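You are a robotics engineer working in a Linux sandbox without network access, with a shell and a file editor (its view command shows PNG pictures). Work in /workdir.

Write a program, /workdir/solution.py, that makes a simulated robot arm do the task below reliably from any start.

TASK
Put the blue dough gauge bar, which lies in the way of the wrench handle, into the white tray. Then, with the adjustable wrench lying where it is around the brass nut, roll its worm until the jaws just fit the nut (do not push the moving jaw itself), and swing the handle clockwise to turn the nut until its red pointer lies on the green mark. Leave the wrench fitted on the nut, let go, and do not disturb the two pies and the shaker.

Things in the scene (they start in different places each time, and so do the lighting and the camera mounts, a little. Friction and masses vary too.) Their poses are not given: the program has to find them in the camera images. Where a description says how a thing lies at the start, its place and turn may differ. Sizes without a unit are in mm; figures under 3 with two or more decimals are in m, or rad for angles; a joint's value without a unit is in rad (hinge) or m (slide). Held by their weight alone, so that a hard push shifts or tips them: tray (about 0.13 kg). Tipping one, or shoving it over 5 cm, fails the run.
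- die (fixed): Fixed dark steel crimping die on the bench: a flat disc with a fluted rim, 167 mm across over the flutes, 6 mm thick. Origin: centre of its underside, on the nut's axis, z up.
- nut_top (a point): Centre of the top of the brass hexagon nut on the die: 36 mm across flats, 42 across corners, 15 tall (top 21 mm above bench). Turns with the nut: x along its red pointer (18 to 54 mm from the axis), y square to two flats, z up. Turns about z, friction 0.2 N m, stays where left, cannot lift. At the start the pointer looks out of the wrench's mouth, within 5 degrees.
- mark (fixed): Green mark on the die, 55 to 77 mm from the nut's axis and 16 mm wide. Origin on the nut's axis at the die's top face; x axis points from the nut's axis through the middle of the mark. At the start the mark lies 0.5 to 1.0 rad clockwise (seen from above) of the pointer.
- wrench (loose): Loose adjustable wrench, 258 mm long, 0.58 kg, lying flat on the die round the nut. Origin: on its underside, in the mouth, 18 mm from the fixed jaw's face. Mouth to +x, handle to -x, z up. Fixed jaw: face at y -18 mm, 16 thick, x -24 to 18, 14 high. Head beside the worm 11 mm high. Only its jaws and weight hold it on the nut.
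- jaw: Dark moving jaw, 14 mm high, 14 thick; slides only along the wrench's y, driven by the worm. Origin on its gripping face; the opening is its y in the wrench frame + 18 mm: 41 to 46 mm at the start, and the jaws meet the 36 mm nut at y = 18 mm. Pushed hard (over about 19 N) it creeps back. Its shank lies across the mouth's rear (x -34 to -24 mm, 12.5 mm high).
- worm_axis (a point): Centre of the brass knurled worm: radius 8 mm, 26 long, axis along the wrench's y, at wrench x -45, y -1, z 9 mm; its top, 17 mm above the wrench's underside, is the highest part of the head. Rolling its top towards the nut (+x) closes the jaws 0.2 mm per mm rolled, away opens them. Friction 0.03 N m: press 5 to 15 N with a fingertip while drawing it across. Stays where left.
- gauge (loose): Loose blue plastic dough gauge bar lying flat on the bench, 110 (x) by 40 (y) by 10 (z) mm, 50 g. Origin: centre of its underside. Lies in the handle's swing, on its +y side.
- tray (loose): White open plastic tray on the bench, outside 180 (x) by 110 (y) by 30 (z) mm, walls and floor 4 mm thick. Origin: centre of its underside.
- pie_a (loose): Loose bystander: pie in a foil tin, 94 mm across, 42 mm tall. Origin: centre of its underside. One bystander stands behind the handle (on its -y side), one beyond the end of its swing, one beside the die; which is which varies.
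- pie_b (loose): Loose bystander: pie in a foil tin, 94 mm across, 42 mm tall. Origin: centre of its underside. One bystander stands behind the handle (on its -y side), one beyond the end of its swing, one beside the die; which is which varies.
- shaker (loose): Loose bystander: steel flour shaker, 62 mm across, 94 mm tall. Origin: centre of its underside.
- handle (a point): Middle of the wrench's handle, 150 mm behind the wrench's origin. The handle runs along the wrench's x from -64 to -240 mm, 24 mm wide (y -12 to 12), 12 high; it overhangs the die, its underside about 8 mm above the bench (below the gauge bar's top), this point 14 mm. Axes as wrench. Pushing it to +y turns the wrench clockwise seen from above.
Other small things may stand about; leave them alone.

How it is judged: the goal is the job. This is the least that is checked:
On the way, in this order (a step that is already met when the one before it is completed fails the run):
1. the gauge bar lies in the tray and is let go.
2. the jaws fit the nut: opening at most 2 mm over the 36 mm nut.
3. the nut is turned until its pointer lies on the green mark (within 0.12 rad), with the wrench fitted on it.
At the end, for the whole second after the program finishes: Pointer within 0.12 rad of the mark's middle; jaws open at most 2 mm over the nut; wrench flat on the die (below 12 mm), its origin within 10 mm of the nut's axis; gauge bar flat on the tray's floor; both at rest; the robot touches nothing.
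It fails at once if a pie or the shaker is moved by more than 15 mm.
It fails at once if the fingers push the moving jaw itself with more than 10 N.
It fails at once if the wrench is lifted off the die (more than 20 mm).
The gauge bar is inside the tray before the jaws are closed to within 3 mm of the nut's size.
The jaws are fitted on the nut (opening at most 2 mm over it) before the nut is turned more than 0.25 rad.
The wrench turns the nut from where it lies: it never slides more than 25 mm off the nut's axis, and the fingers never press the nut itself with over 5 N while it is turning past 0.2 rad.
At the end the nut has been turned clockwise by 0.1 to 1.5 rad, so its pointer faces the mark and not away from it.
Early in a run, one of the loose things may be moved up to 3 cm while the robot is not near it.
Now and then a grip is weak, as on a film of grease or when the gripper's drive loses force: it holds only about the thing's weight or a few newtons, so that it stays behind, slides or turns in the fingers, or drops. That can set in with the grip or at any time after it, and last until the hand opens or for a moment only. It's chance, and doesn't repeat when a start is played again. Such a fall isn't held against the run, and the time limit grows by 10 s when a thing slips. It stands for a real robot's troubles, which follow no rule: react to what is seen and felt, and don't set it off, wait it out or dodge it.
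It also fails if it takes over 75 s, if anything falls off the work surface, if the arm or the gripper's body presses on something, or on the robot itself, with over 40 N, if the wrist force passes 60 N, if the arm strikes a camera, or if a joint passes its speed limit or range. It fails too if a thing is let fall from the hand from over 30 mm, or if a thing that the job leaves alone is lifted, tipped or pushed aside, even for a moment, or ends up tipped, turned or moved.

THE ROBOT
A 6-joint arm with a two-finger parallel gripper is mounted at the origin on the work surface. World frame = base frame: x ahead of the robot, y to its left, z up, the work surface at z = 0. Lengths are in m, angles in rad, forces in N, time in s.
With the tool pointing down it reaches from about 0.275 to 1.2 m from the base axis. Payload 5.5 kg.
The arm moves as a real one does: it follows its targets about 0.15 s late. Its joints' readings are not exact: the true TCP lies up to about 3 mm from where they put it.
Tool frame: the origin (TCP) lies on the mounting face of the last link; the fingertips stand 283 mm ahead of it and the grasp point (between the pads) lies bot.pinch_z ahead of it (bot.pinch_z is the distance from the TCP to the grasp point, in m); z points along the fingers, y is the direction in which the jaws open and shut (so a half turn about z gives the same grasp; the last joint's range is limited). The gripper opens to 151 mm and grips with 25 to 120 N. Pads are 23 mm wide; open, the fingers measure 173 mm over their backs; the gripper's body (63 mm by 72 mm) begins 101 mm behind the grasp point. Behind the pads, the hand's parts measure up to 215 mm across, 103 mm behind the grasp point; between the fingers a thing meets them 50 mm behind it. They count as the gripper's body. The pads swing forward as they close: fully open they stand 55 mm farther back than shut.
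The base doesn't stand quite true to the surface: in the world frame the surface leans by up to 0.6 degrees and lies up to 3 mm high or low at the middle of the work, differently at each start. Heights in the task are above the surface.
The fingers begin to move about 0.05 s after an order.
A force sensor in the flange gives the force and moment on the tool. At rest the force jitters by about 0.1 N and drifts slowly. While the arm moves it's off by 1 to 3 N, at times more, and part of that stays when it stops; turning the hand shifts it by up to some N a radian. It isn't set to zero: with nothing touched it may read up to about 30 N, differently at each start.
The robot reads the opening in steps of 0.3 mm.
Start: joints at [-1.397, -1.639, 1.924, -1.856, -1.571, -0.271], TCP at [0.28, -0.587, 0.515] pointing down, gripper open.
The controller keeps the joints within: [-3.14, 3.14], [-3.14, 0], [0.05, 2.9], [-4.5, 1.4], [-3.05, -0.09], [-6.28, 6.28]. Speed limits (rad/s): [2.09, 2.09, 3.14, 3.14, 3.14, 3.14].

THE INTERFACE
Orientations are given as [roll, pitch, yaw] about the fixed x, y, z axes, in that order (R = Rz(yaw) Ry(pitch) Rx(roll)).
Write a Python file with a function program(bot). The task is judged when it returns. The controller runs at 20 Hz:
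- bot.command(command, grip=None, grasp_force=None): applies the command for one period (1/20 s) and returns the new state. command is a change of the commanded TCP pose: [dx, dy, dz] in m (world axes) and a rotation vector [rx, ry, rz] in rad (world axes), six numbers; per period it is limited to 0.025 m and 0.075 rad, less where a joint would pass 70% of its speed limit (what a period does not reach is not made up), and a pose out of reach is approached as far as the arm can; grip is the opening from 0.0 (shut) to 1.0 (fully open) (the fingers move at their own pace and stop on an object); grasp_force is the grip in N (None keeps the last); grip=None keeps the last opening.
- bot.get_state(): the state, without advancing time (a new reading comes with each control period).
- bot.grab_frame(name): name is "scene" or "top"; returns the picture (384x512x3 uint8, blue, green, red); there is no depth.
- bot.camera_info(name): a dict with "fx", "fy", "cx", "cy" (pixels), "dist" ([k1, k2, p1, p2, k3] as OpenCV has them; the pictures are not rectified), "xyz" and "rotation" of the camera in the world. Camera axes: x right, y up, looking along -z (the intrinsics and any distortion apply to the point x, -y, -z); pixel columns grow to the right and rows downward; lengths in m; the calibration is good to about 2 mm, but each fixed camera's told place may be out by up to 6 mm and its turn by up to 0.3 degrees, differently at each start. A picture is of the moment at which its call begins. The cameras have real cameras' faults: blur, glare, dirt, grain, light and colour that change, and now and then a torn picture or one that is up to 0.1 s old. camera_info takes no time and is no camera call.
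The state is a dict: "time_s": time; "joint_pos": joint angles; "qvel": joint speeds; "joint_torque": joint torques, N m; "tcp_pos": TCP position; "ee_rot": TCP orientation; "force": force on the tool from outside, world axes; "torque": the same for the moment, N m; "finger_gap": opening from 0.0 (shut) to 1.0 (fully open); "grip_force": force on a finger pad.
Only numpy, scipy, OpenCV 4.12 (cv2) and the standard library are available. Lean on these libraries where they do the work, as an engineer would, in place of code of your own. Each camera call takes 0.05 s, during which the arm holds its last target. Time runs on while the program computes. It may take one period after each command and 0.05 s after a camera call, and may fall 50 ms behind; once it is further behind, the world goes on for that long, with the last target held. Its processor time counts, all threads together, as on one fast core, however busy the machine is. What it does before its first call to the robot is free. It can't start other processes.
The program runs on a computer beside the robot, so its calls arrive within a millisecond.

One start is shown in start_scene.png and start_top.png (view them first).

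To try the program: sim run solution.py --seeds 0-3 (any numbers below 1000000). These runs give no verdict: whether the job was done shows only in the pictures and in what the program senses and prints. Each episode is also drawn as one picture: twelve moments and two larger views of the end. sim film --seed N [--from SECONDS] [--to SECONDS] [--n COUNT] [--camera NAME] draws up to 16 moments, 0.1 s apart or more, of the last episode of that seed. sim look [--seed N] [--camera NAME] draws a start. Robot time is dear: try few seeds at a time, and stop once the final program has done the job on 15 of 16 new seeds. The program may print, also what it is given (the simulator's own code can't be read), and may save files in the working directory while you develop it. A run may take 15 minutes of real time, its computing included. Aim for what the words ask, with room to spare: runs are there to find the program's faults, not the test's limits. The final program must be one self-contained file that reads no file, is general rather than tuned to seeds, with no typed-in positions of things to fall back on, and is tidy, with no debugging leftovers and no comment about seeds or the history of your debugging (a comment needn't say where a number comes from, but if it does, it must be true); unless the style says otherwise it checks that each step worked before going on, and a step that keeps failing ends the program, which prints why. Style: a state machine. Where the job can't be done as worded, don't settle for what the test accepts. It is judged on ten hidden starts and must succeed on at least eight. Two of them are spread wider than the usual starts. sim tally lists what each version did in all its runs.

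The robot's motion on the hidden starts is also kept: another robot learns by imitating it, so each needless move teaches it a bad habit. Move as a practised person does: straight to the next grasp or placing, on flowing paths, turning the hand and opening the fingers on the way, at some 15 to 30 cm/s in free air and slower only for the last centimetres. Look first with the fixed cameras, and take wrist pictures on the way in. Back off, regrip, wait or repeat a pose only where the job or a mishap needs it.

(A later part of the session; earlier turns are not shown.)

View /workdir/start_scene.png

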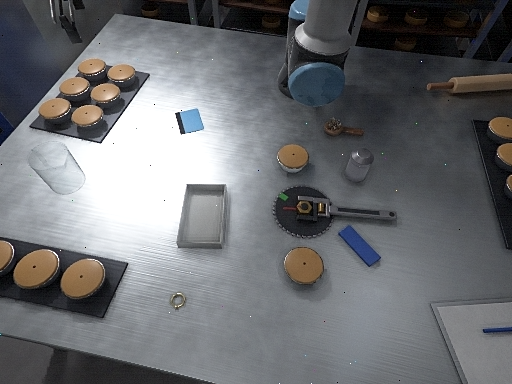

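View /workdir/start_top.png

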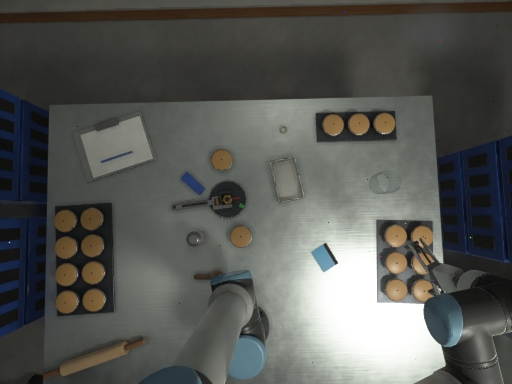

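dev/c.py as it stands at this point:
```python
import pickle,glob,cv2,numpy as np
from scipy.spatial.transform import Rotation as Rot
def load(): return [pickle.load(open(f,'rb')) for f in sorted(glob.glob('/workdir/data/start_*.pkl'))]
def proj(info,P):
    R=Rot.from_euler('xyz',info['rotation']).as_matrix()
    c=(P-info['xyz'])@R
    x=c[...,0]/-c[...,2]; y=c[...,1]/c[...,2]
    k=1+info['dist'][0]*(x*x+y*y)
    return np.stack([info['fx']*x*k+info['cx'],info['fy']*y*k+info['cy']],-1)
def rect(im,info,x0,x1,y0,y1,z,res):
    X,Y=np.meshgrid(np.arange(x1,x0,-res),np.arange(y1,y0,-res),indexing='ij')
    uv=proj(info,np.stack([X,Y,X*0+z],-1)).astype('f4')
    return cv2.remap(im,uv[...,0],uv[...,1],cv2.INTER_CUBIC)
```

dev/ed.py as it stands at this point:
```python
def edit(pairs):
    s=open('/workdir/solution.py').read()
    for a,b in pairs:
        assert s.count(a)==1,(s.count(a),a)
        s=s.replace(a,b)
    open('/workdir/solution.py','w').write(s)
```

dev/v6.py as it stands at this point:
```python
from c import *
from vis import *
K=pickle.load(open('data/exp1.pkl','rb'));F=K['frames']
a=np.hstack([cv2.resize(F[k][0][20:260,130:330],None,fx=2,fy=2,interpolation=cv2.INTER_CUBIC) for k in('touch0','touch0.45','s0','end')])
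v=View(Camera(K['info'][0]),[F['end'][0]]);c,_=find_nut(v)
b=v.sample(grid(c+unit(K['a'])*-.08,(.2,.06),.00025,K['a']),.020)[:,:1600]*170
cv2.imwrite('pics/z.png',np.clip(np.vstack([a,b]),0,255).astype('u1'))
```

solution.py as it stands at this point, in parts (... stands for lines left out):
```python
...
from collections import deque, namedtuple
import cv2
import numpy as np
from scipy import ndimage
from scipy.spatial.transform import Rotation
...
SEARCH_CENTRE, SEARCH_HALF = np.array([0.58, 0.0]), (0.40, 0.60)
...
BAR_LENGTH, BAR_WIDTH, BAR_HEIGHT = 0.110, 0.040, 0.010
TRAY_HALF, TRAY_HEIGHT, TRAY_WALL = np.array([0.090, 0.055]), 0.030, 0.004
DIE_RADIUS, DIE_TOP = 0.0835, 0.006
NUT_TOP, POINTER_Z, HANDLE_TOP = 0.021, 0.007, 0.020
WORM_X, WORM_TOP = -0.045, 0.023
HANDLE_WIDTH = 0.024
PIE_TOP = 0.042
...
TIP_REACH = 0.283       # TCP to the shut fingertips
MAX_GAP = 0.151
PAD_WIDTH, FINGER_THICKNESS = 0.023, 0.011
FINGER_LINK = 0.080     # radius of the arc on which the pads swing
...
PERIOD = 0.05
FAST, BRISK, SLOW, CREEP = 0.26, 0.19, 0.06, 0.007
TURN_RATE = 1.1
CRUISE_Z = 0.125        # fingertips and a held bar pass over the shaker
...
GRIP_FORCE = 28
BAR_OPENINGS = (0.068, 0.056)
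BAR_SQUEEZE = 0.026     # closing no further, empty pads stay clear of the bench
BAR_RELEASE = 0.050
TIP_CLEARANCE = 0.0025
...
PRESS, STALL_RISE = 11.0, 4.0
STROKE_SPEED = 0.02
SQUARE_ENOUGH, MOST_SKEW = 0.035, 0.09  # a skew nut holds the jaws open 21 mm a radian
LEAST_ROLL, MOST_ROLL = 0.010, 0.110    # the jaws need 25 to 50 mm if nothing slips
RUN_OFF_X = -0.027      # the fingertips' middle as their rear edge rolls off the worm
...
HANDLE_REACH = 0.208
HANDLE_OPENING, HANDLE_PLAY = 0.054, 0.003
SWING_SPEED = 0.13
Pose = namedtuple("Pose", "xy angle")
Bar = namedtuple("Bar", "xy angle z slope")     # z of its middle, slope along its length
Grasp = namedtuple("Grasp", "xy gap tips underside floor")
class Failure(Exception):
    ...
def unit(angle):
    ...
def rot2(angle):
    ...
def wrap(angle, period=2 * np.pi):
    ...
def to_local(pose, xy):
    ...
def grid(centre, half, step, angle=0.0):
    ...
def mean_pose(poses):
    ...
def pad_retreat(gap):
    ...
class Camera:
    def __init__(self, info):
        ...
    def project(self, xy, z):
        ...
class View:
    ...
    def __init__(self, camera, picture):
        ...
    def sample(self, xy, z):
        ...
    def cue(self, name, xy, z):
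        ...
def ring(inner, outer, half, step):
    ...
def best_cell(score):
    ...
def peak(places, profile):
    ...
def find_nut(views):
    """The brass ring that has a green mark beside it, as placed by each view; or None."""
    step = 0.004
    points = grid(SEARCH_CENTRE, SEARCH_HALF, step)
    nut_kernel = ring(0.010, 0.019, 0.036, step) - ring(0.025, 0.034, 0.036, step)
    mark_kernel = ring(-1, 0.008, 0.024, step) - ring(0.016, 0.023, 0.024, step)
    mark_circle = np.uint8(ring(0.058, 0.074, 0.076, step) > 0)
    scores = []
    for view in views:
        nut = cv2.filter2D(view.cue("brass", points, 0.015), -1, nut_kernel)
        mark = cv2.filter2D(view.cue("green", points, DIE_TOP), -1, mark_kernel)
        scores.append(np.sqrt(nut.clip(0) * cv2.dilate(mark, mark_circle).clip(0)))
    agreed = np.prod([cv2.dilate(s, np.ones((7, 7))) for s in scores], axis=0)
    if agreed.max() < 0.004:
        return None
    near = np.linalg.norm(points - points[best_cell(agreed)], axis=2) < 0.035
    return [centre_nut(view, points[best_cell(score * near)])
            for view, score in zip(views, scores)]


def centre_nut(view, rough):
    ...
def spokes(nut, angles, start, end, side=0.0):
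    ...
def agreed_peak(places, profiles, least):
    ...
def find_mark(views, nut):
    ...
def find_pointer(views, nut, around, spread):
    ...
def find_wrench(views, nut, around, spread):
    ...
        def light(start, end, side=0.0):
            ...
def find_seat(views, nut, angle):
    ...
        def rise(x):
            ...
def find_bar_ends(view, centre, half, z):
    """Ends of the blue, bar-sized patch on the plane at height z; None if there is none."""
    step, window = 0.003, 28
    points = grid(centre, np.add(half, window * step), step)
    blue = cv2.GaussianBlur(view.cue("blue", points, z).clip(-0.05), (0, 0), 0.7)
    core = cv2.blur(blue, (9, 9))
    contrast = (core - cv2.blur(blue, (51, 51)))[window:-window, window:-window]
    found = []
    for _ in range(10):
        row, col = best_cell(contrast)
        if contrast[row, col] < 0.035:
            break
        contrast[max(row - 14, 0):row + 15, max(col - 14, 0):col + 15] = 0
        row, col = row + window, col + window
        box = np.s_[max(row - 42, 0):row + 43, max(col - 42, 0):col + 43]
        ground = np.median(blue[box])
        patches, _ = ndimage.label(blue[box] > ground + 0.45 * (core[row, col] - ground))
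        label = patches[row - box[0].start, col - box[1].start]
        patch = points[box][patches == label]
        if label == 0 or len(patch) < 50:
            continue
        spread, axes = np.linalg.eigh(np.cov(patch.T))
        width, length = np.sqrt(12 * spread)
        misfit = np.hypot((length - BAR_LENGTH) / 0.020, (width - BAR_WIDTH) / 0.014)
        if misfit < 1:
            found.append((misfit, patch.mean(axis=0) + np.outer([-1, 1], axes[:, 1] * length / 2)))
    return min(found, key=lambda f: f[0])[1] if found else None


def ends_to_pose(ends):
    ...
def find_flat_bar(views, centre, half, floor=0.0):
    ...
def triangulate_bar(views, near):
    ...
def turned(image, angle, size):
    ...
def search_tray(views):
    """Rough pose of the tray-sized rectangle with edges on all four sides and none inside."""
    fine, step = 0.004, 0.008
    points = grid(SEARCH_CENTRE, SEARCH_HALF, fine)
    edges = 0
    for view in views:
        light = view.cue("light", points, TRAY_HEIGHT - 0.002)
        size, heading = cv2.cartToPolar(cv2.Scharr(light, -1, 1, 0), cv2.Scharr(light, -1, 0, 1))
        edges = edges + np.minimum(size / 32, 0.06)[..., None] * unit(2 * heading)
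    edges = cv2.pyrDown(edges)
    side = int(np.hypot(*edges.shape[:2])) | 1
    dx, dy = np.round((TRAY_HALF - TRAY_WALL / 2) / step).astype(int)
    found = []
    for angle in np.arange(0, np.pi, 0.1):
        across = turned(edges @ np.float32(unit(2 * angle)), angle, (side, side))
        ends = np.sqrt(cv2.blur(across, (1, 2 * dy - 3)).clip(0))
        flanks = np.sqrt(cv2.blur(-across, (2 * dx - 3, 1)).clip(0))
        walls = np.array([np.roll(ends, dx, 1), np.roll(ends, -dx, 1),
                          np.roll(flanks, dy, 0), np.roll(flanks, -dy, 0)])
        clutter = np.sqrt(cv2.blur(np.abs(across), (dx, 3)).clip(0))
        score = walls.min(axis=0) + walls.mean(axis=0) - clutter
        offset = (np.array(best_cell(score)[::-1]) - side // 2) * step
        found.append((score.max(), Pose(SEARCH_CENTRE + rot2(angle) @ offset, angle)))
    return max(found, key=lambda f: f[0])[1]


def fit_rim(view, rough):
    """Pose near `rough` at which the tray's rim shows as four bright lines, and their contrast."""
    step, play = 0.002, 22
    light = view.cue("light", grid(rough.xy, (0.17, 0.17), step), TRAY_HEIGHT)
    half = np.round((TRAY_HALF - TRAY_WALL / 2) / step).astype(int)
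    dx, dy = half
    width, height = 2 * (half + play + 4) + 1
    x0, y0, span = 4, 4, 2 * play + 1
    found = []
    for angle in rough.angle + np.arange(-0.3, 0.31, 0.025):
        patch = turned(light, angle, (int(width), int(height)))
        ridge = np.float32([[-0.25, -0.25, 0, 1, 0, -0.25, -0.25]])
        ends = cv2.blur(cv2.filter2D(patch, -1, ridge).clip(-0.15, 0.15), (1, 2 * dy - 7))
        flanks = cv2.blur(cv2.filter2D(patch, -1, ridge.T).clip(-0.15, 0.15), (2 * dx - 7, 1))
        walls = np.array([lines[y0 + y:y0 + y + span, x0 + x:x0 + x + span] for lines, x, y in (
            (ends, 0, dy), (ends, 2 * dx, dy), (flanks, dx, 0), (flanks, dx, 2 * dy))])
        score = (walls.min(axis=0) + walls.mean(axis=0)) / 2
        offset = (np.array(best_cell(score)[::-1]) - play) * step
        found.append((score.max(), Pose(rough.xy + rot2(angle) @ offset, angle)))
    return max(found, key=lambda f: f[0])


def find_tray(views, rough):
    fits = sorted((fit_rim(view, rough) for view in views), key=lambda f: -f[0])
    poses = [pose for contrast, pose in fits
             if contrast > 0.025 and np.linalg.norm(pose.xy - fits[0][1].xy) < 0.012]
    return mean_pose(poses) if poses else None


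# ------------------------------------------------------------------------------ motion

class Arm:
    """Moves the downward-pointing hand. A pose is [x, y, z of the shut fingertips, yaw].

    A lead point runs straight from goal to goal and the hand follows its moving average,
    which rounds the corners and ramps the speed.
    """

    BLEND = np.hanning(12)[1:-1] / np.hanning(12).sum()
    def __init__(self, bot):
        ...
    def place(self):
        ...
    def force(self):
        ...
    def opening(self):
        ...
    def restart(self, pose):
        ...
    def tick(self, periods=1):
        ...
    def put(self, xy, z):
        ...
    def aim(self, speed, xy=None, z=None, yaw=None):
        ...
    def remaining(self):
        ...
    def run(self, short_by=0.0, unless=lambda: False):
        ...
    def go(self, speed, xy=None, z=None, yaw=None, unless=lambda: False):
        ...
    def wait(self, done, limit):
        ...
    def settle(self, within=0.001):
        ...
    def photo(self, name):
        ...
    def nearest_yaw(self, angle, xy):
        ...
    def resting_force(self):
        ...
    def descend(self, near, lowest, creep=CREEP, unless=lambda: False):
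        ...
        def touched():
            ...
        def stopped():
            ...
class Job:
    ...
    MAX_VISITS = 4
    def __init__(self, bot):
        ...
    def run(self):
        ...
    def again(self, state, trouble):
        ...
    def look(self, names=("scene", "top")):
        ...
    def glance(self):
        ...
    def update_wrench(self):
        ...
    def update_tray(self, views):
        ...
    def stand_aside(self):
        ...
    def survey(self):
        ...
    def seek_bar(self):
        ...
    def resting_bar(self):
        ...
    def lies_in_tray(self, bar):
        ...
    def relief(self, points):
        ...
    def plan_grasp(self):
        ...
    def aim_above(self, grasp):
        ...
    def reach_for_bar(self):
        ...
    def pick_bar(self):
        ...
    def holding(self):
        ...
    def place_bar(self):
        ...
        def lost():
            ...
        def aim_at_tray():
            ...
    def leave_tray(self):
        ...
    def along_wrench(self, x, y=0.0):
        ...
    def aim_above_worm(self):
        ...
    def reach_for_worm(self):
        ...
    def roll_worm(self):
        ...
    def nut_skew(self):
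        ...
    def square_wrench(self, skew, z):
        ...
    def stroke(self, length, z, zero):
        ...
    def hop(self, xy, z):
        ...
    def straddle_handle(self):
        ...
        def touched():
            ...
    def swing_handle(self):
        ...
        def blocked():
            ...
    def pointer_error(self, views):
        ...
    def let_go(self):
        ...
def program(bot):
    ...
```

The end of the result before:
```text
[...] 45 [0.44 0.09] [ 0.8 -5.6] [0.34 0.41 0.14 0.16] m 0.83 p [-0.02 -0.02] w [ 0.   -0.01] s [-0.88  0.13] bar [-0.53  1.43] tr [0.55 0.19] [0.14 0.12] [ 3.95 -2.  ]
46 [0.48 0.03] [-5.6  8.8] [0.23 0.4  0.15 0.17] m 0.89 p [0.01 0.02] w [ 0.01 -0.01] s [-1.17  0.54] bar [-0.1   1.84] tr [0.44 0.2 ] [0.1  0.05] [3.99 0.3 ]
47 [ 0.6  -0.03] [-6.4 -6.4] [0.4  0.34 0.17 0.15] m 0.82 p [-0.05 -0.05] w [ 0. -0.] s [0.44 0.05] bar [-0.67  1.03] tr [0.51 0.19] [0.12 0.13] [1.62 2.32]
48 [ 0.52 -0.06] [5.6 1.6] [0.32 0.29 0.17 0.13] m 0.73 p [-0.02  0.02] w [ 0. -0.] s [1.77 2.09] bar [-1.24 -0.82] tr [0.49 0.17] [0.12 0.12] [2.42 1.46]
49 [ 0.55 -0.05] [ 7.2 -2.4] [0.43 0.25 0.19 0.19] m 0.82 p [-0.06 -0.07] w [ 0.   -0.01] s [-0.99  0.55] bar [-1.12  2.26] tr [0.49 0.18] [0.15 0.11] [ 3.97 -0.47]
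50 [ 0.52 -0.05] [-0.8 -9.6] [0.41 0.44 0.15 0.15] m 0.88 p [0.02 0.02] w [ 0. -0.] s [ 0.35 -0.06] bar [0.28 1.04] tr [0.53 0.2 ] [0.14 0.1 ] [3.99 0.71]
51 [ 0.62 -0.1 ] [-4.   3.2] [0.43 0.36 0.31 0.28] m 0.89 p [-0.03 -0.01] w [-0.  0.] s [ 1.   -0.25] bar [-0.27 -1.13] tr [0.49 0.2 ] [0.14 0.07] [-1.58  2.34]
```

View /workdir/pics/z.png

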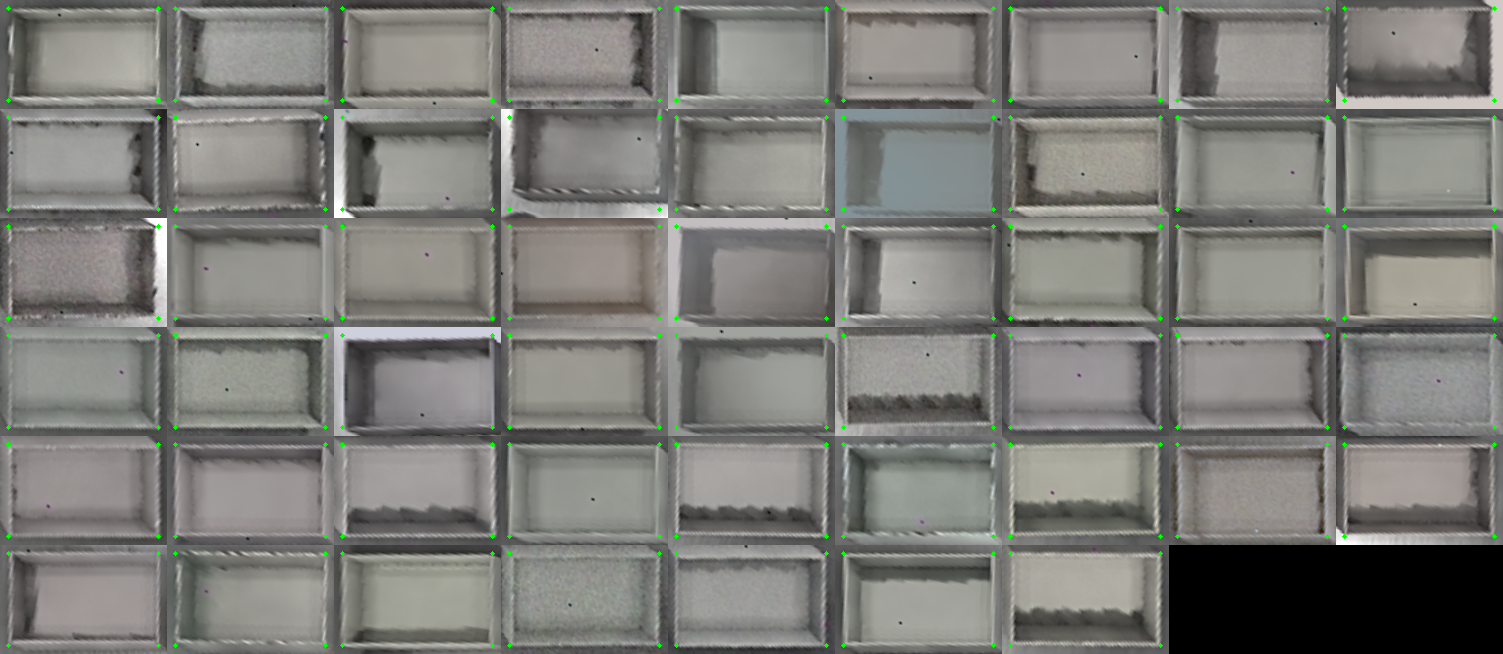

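```bash
cd /workdir; cat > dev/v8.py <<'E'
from c import load
exec(open('solution.py').read())
D=load();rows=[]
for n in('scene','top'):
  r=[]
  for k in(12,14,28,22):
    d=D[k];v=View(Camera(d[n+'_info']),d[n][0]);G=grid((.56,-.1),(.24,.4),.0012)
    im=(v.sample(G,.02)*110).clip(0,255).astype('u1');e=find_bar_ends(v,(.53,-.06),(.3,.3),.005)
    for p in e: cv2.circle(im,tuple(((p-[.32,-.5])/.0012).astype(int)),3,(0,255,255),-1)
    r.append(im)
  rows.append(np.hstack(r))
cv2.imwrite('pics/z.png',np.vstack(rows))
E
python3 dev/v8.py
```

View /workdir/pics/z.png

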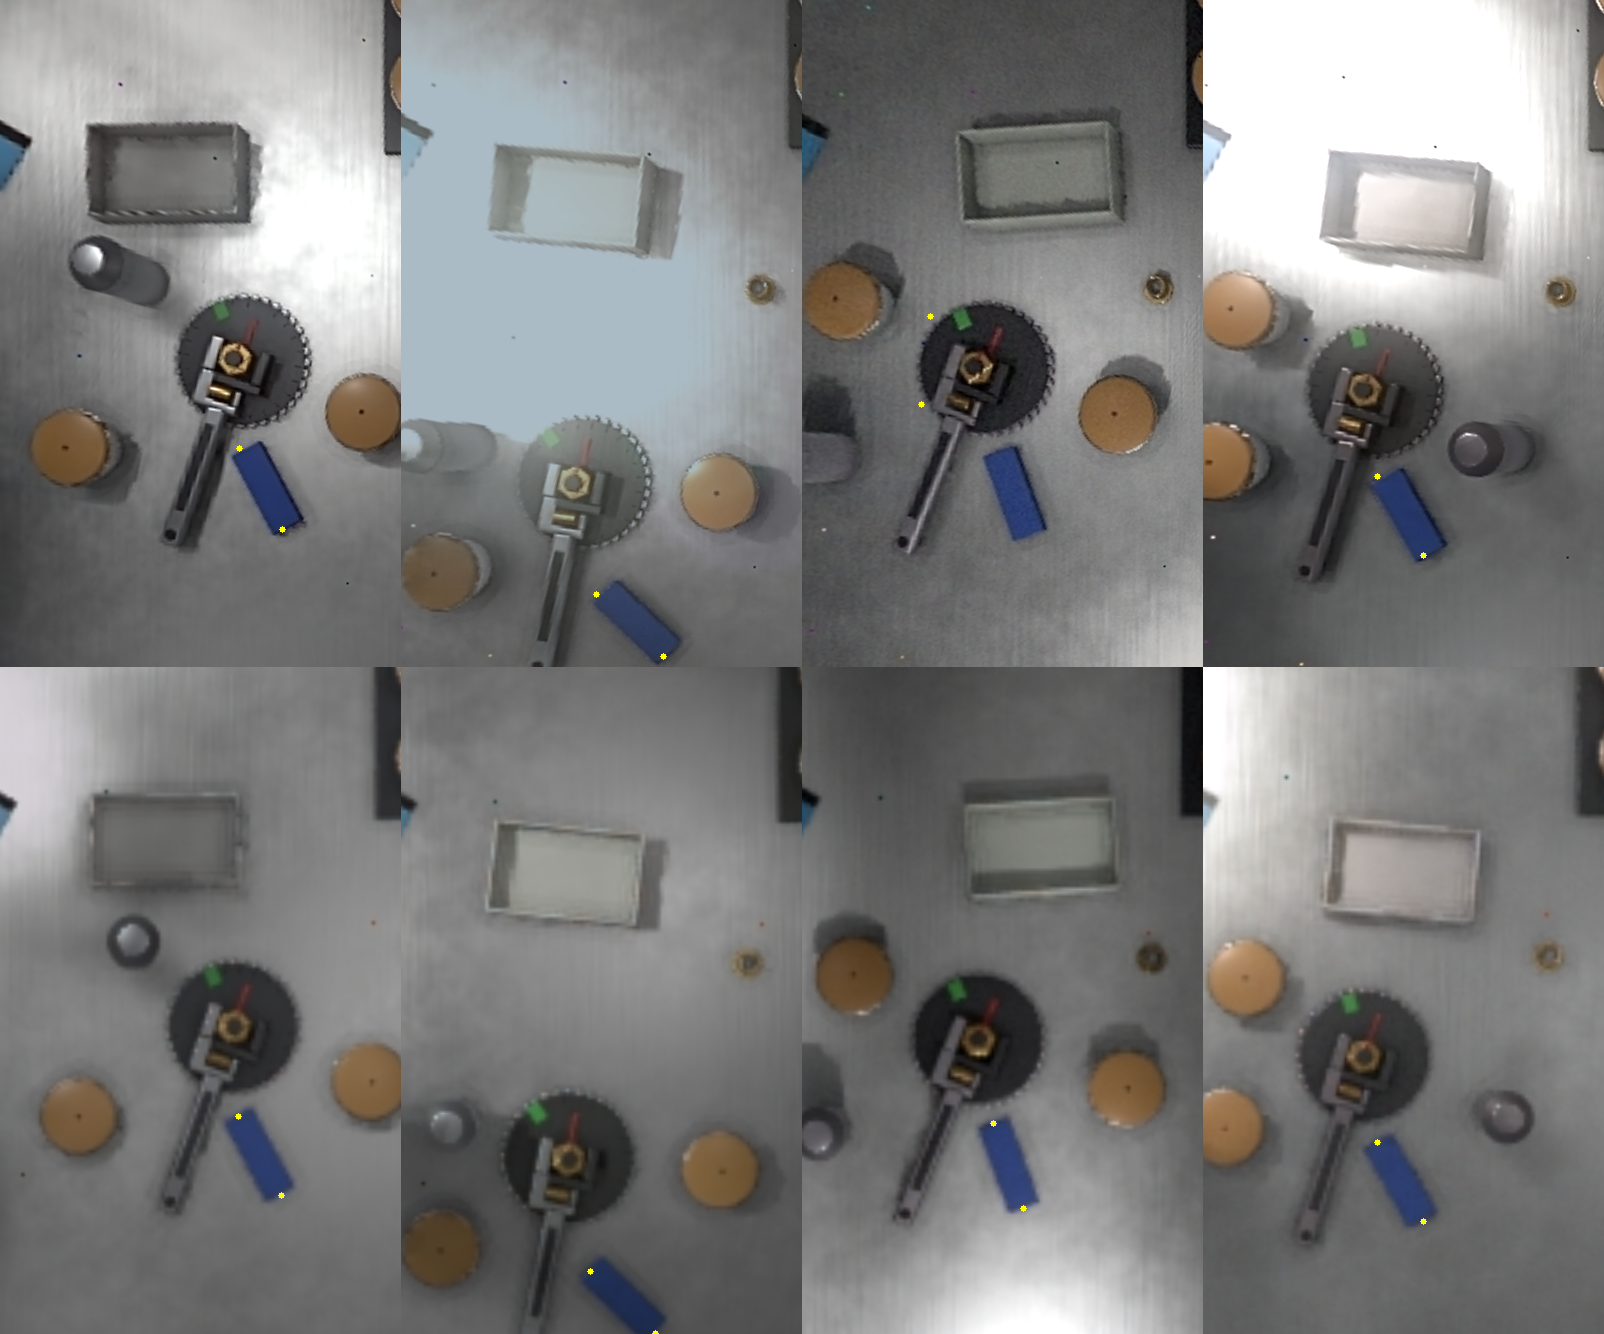

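```bash
cd /workdir/dev; python3 - <<'E'
s=open('/workdir/solution.py').read()
a=s.index("def fit_rim");b=s.index("def find_tray")
s=s[:a]+'''def fit_rim(view, rough):
    """The contrast and pose of the best fit near `rough` of the tray's four walls.

    Each shows as a bright line at the rim and as a step at its outline: at its foot if it
    faces the camera, else at the rim.
    """
    step, play, border = 0.002, 22, 16
    light = view.cue("light", grid(rough.xy, (0.19, 0.19), step), TRAY_HEIGHT)
    half = np.round((TRAY_HALF - TRAY_WALL / 2) / step).astype(int)
    size = tuple(int(n) for n in 2 * (half + play + border) + 1)
    found = []
    for angle in rough.angle + np.arange(-0.3, 0.31, 0.03):
        patch = turned(light, angle, size)
        camera = to_local(Pose(rough.xy, angle), view.camera.place[:2])
        walls = []
        for axis, flip in ((0, np.asarray), (1, np.transpose)):
            lines = cv2.blur(flip(patch), (1, int(2 * half[1 - axis] - 7)))
            middle = len(lines) // 2
            lines = lines[middle - play:middle + play + 1]
            ridge = lines - np.maximum(np.roll(lines, 3, 1), np.roll(lines, -3, 1))
            edge = np.abs(np.roll(lines, 1, 1) - np.roll(lines, -1, 1))
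            for side in (-1, 1):
                foot = (side * camera[axis] - TRAY_HALF[axis]) * TRAY_HEIGHT / view.camera.place[2]
                rim = lines.shape[1] // 2 + side * half[axis] + np.arange(-play, play + 1)
                outline = rim + side * (1 + min(round(max(foot, 0) / step), border - 2))
                walls.append(flip(ridge[:, rim].clip(0, 0.15) + edge[:, outline].clip(0, 0.15)))
        score = (np.min(walls, axis=0) + np.mean(walls, axis=0)) / 2
        offset = (np.array(best_cell(score)[::-1]) - play) * step
        found.append((score.max(), Pose(rough.xy + rot2(angle) @ offset, angle)))
    return max(found, key=lambda f: f[0])


'''+s[b:]
open('/workdir/solution.py','w').write(s)
from ed import edit
edit([
("contrast > 0.025 and","contrast > 0.05 and"),
('''    found = []
    for _ in range(10):
        row, col = best_cell(contrast)
        if contrast[row, col] < 0.035:
''','''    faintest = max(0.035, 0.3 * contrast.max())
    for _ in range(10):
        row, col = best_cell(contrast)
        if contrast[row, col] < faintest:
'''),
('''        if misfit < 1:
            found.append((misfit, patch.mean(axis=0) + np.outer([-1, 1], axes[:, 1] * length / 2)))
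    return min(found, key=lambda f: f[0])[1] if found else None
''','''        if misfit < 1 and len(patch) * step ** 2 > 0.85 * length * width:
            return patch.mean(axis=0) + np.outer([-1, 1], axes[:, 1] * length / 2)
    return None
'''),
('view.cue("green", points, DIE_TOP), -1, mark_kernel)','view.cue("green", points, DIE_TOP).clip(0), -1, mark_kernel)'),
('view.cue("brass", points, 0.015), -1','view.cue("brass", points, 0.015).clip(0), -1'),
])
E
cd ..; python3 - <<'E'
s=open('dev/t2.py').read()
a=s.index("    print(k,");b=s.index("    im=V")
s=s[:a]+"    print(k,f(DBG),'bar',(b[0].xy-b[1].xy)*1e3 if all(b) else b,f([x[0] for x in fr]),(fr[0][1].xy-fr[1][1].xy)*1e3,round(fr[0][1].angle-fr[1][1].angle,2))\n"+s[b:]
open('dev/t2.py','w').write(s)
E
python3 dev/t2.py; python3 dev/t1.py solution.py | head -3 | cut -c100-
```

View /workdir/pics/z.png

```text
0 [0.38 0.36 0.08 0.03] bar [ 0.43 -2.24] [0.26 0.13] [1.76 4.11] 0.0
1 [0.39 0.19 0.21 0.2 ] bar [-1.04 -2.51] [0.25 0.12] [ 0. 22.] 0.0
2 [0.41 0.37 0.26 0.26] bar [0.11 3.64] [0.21 0.19] [-0.24  3.99] 0.0
3 [0.41 0.33 0.26 0.23] bar [0.83 4.15] [0.2  0.24] [ 7.86 -1.48] 0.03
4 [0.27 0.31 0.12 0.23] bar [1.89 4.05] [0.18 0.09] [ 1.59 -7.84] 0.0
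5 [0.4  0.4  0.24 0.27] bar [-2.08  0.3 ] [0.24 0.2 ] [2.25 5.91] 0.0
6 [0.42 0.37 0.13 0.2 ] bar [ 0.72 -0.4 ] [0.24 0.18] [1.99 0.2 ] 0.0
7 [0.37 0.37 0.18 0.27] bar [0.21 0.97] [0.16 0.1 ] [0.36 1.93] 0.03
8 [0.38 0.43 0.11 0.26] bar [-0.12 -1.14] [0.17 0.12] [-0.46 -1.95] 0.0
9 [0.39 0.34 0.09 0.18] bar [ 0.46 -1.52] [0.23 0.12] [0.25 1.8 ] 0.03
10 [0.43 0.39 0.06 0.16] bar [ 0.2  -1.78] [0.23 0.08] [ 1.79 -2.19] 0.0
11 [0.31 0.13 0.17 0.12] bar [ 0.26 -0.69] [0.14 0.09] [0.24 4.05] 0.03
12 [0.33 0.36 0.05 0.04] bar [0.21 0.58] [0.16 0.08] [-2.12 -3.94] 0.0
13 [0.34 0.35 0.08 0.13] bar [1.76 1.21] [0.21 0.1 ] [-2.39  3.78] 0.0
14 [0.15 0.38 0.09 0.06] bar [ 1.67 -0.57] [0.1  0.12] [-23.73  -3.79] 0.03
15 [0.37 0.41 0.09 0.15] bar [ 0.02 -1.93] [0.25 0.12] [-1.02 33.98] 0.0
16 [0.39 0.34 0.24 0.26] bar [0.46 0.88] [0.15 0.17] [1.99 0.2 ] 0.0
17 [0.42 0.19 0.2  0.2 ] bar [-7.63 -8.65] [0.24 0.09] [ 6.3  -0.58] 0.03
18 [0.33 0.32 0.1  0.14] bar [ 1.03 -0.49] [0.17 0.1 ] [ 2.01 -0.47] 0.03
19 [0.37 0.33 0.09 0.06] bar [2.84 0.71] [0.15 0.16] [ 4.32 -1.17] 0.0
20 [0.29 0.36 0.09 0.07] bar [1.79 3.38] [0.2  0.13] [2.21 1.76] 0.0
21 [0.37 0.4  0.25 0.27] bar [ 0.32 -0.49] [0.1  0.14] [8.66 2.23] 0.0
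22 [0.28 0.37 0.06 0.08] bar [-0.9   0.37] [0.16 0.16] [1.79 2.19] 0.0
23 [0.43 0.27 0.08 0.14] bar [-0.55  0.85] [0.22 0.14] [-0.55  3.9 ] 0.03
24 [0.38 0.39 0.07 0.16] bar [-0.06  2.6 ] [0.15 0.2 ] [-2.26 -1.7 ] 0.0
25 [0.43 0.25 0.11 0.09] bar [-0.06 -3.74] [0.24 0.16] [5.38 4.8 ] 0.0
26 [0.35 0.42 0.04 0.08] bar [-1.18 -1.35] [0.25 0.11] [ 11.25 -28.63] 0.03
27 [0.35 0.39 0.11 0.21] bar [0.41 0.63] [0.19 0.17] [0. 0.] 0.0
28 [0.38 0.43 0.09 0.1 ] bar [ 0.64 -0.08] [0.17 0.11] [-0.04  1.89] 0.03
29 [0.39 0.36 0.08 0.16] bar [1.05 4.21] [0.18 0.1 ] [-3.15 -4.6 ] -0.06
30 [0.31 0.27 0.14 0.21] bar [0.35 2.99] [0.14 0.15] [2.54 3.68] 0.0
31 [0.31 0.34 0.1  0.06] bar [-0.24  0.06] [0.16 0.12] [ -2.68 -10.53] -0.03
32 [0.44 0.41 0.1  0.13] bar [ 0.52 -0.37] [0.21 0.15] [-1.37  2.28] 0.03
33 [0.41 0.4  0.14 0.25] bar [ 0.27 -0.83] [0.21 0.17] [ 1.79 -2.19] 0.0
34 [0.19 0.34 0.06 0.22] bar [ 1.4  -1.47] [0.21 0.13] [-1.89  0.45] 0.03
35 [0.41 0.29 0.11 0.15] bar [2.23 2.98] [0.23 0.18] [-4.24 -2.06] -0.03
36 [0.4  0.36 0.1  0.07] bar [-0.34 -0.38] [0.25 0.13] [ 3.75 -0.75] -0.03
37 [0.4  0.32 0.08 0.04] bar [-0.64 -0.96] [0.22 0.13] [ 4.18 -1.87] 0.03
38 [0.37 0.36 0.22 0.26] bar [0.12 1.71] [0.24 0.16] [-0.06 -0.06] -0.03
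39 [0.39 0.43 0.1  0.18] bar [ 1.3  -1.45] [0.25 0.1 ] [3.13 4.71] 0.0
40 [0.38 0.28 0.1  0.13] bar [-0.62  1.48] [0.23 0.11] [  2.61 -16.45] -0.03
41 [0.43 0.37 0.09 0.05] bar [-0.15 -0.32] [0.2  0.08] [ 4.06 -2.06] 0.03
42 [0.45 0.41 0.07 0.05] bar [0.14 0.56] [0.25 0.15] [5.86 1.3 ] -0.03
43 [0.29 0.35 0.23 0.25] bar [ 0.22 -0.28] [0.2  0.12] [8.06 1.76] 0.0
44 [0.41 0.38 0.12 0.19] bar [0.07 1.03] [0.21 0.16] [0. 0.] 0.0
45 [0.32 0.39 0.06 0.07] bar [-0.56  1.47] [0.18 0.19] [ 4. -2.] 0.0
46 [0.22 0.39 0.04 0.17] bar [-0.2   2.19] [0.23 0.09] [ 4.54 -5.82] 0.03
47 [0.4  0.33 0.09 0.07] bar [-0.67  1.03] [0.24 0.23] [1.25 4.21] 0.03
48 [0.3  0.27 0.1  0.13] bar [-1.24 -0.82] [0.21 0.13] [ 5.83 -1.44] 0.0
49 [0.41 0.19 0.16 0.19] bar [-1.2   1.82] [0.2  0.19] [ 3.96 -0.56] 0.0
50 [0.4  0.43 0.1  0.09] bar [0.28 1.04] [0.25 0.14] [2.12 0.12] 0.06
51 [0.42 0.36 0.3  0.28] bar [-0.26 -1.25] [0.21 0.12] [ -0.69 -22.43] -0.06
Traceback (most recent call last):
  File "/workdir/dev/t1.py", line 12, in <module>
    m=find_mark(V,nut);p=find_pointer(V,nut,m+.75,.9);w=find_wrench(V,nut,p);wx=find_seat(V,nut,w);T.append(time.process_time())
                                                        ~~~~~~~~~~~^^^^^^^^^
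TypeError: find_wrench() missing 1 required positional argument: 'spread'
```

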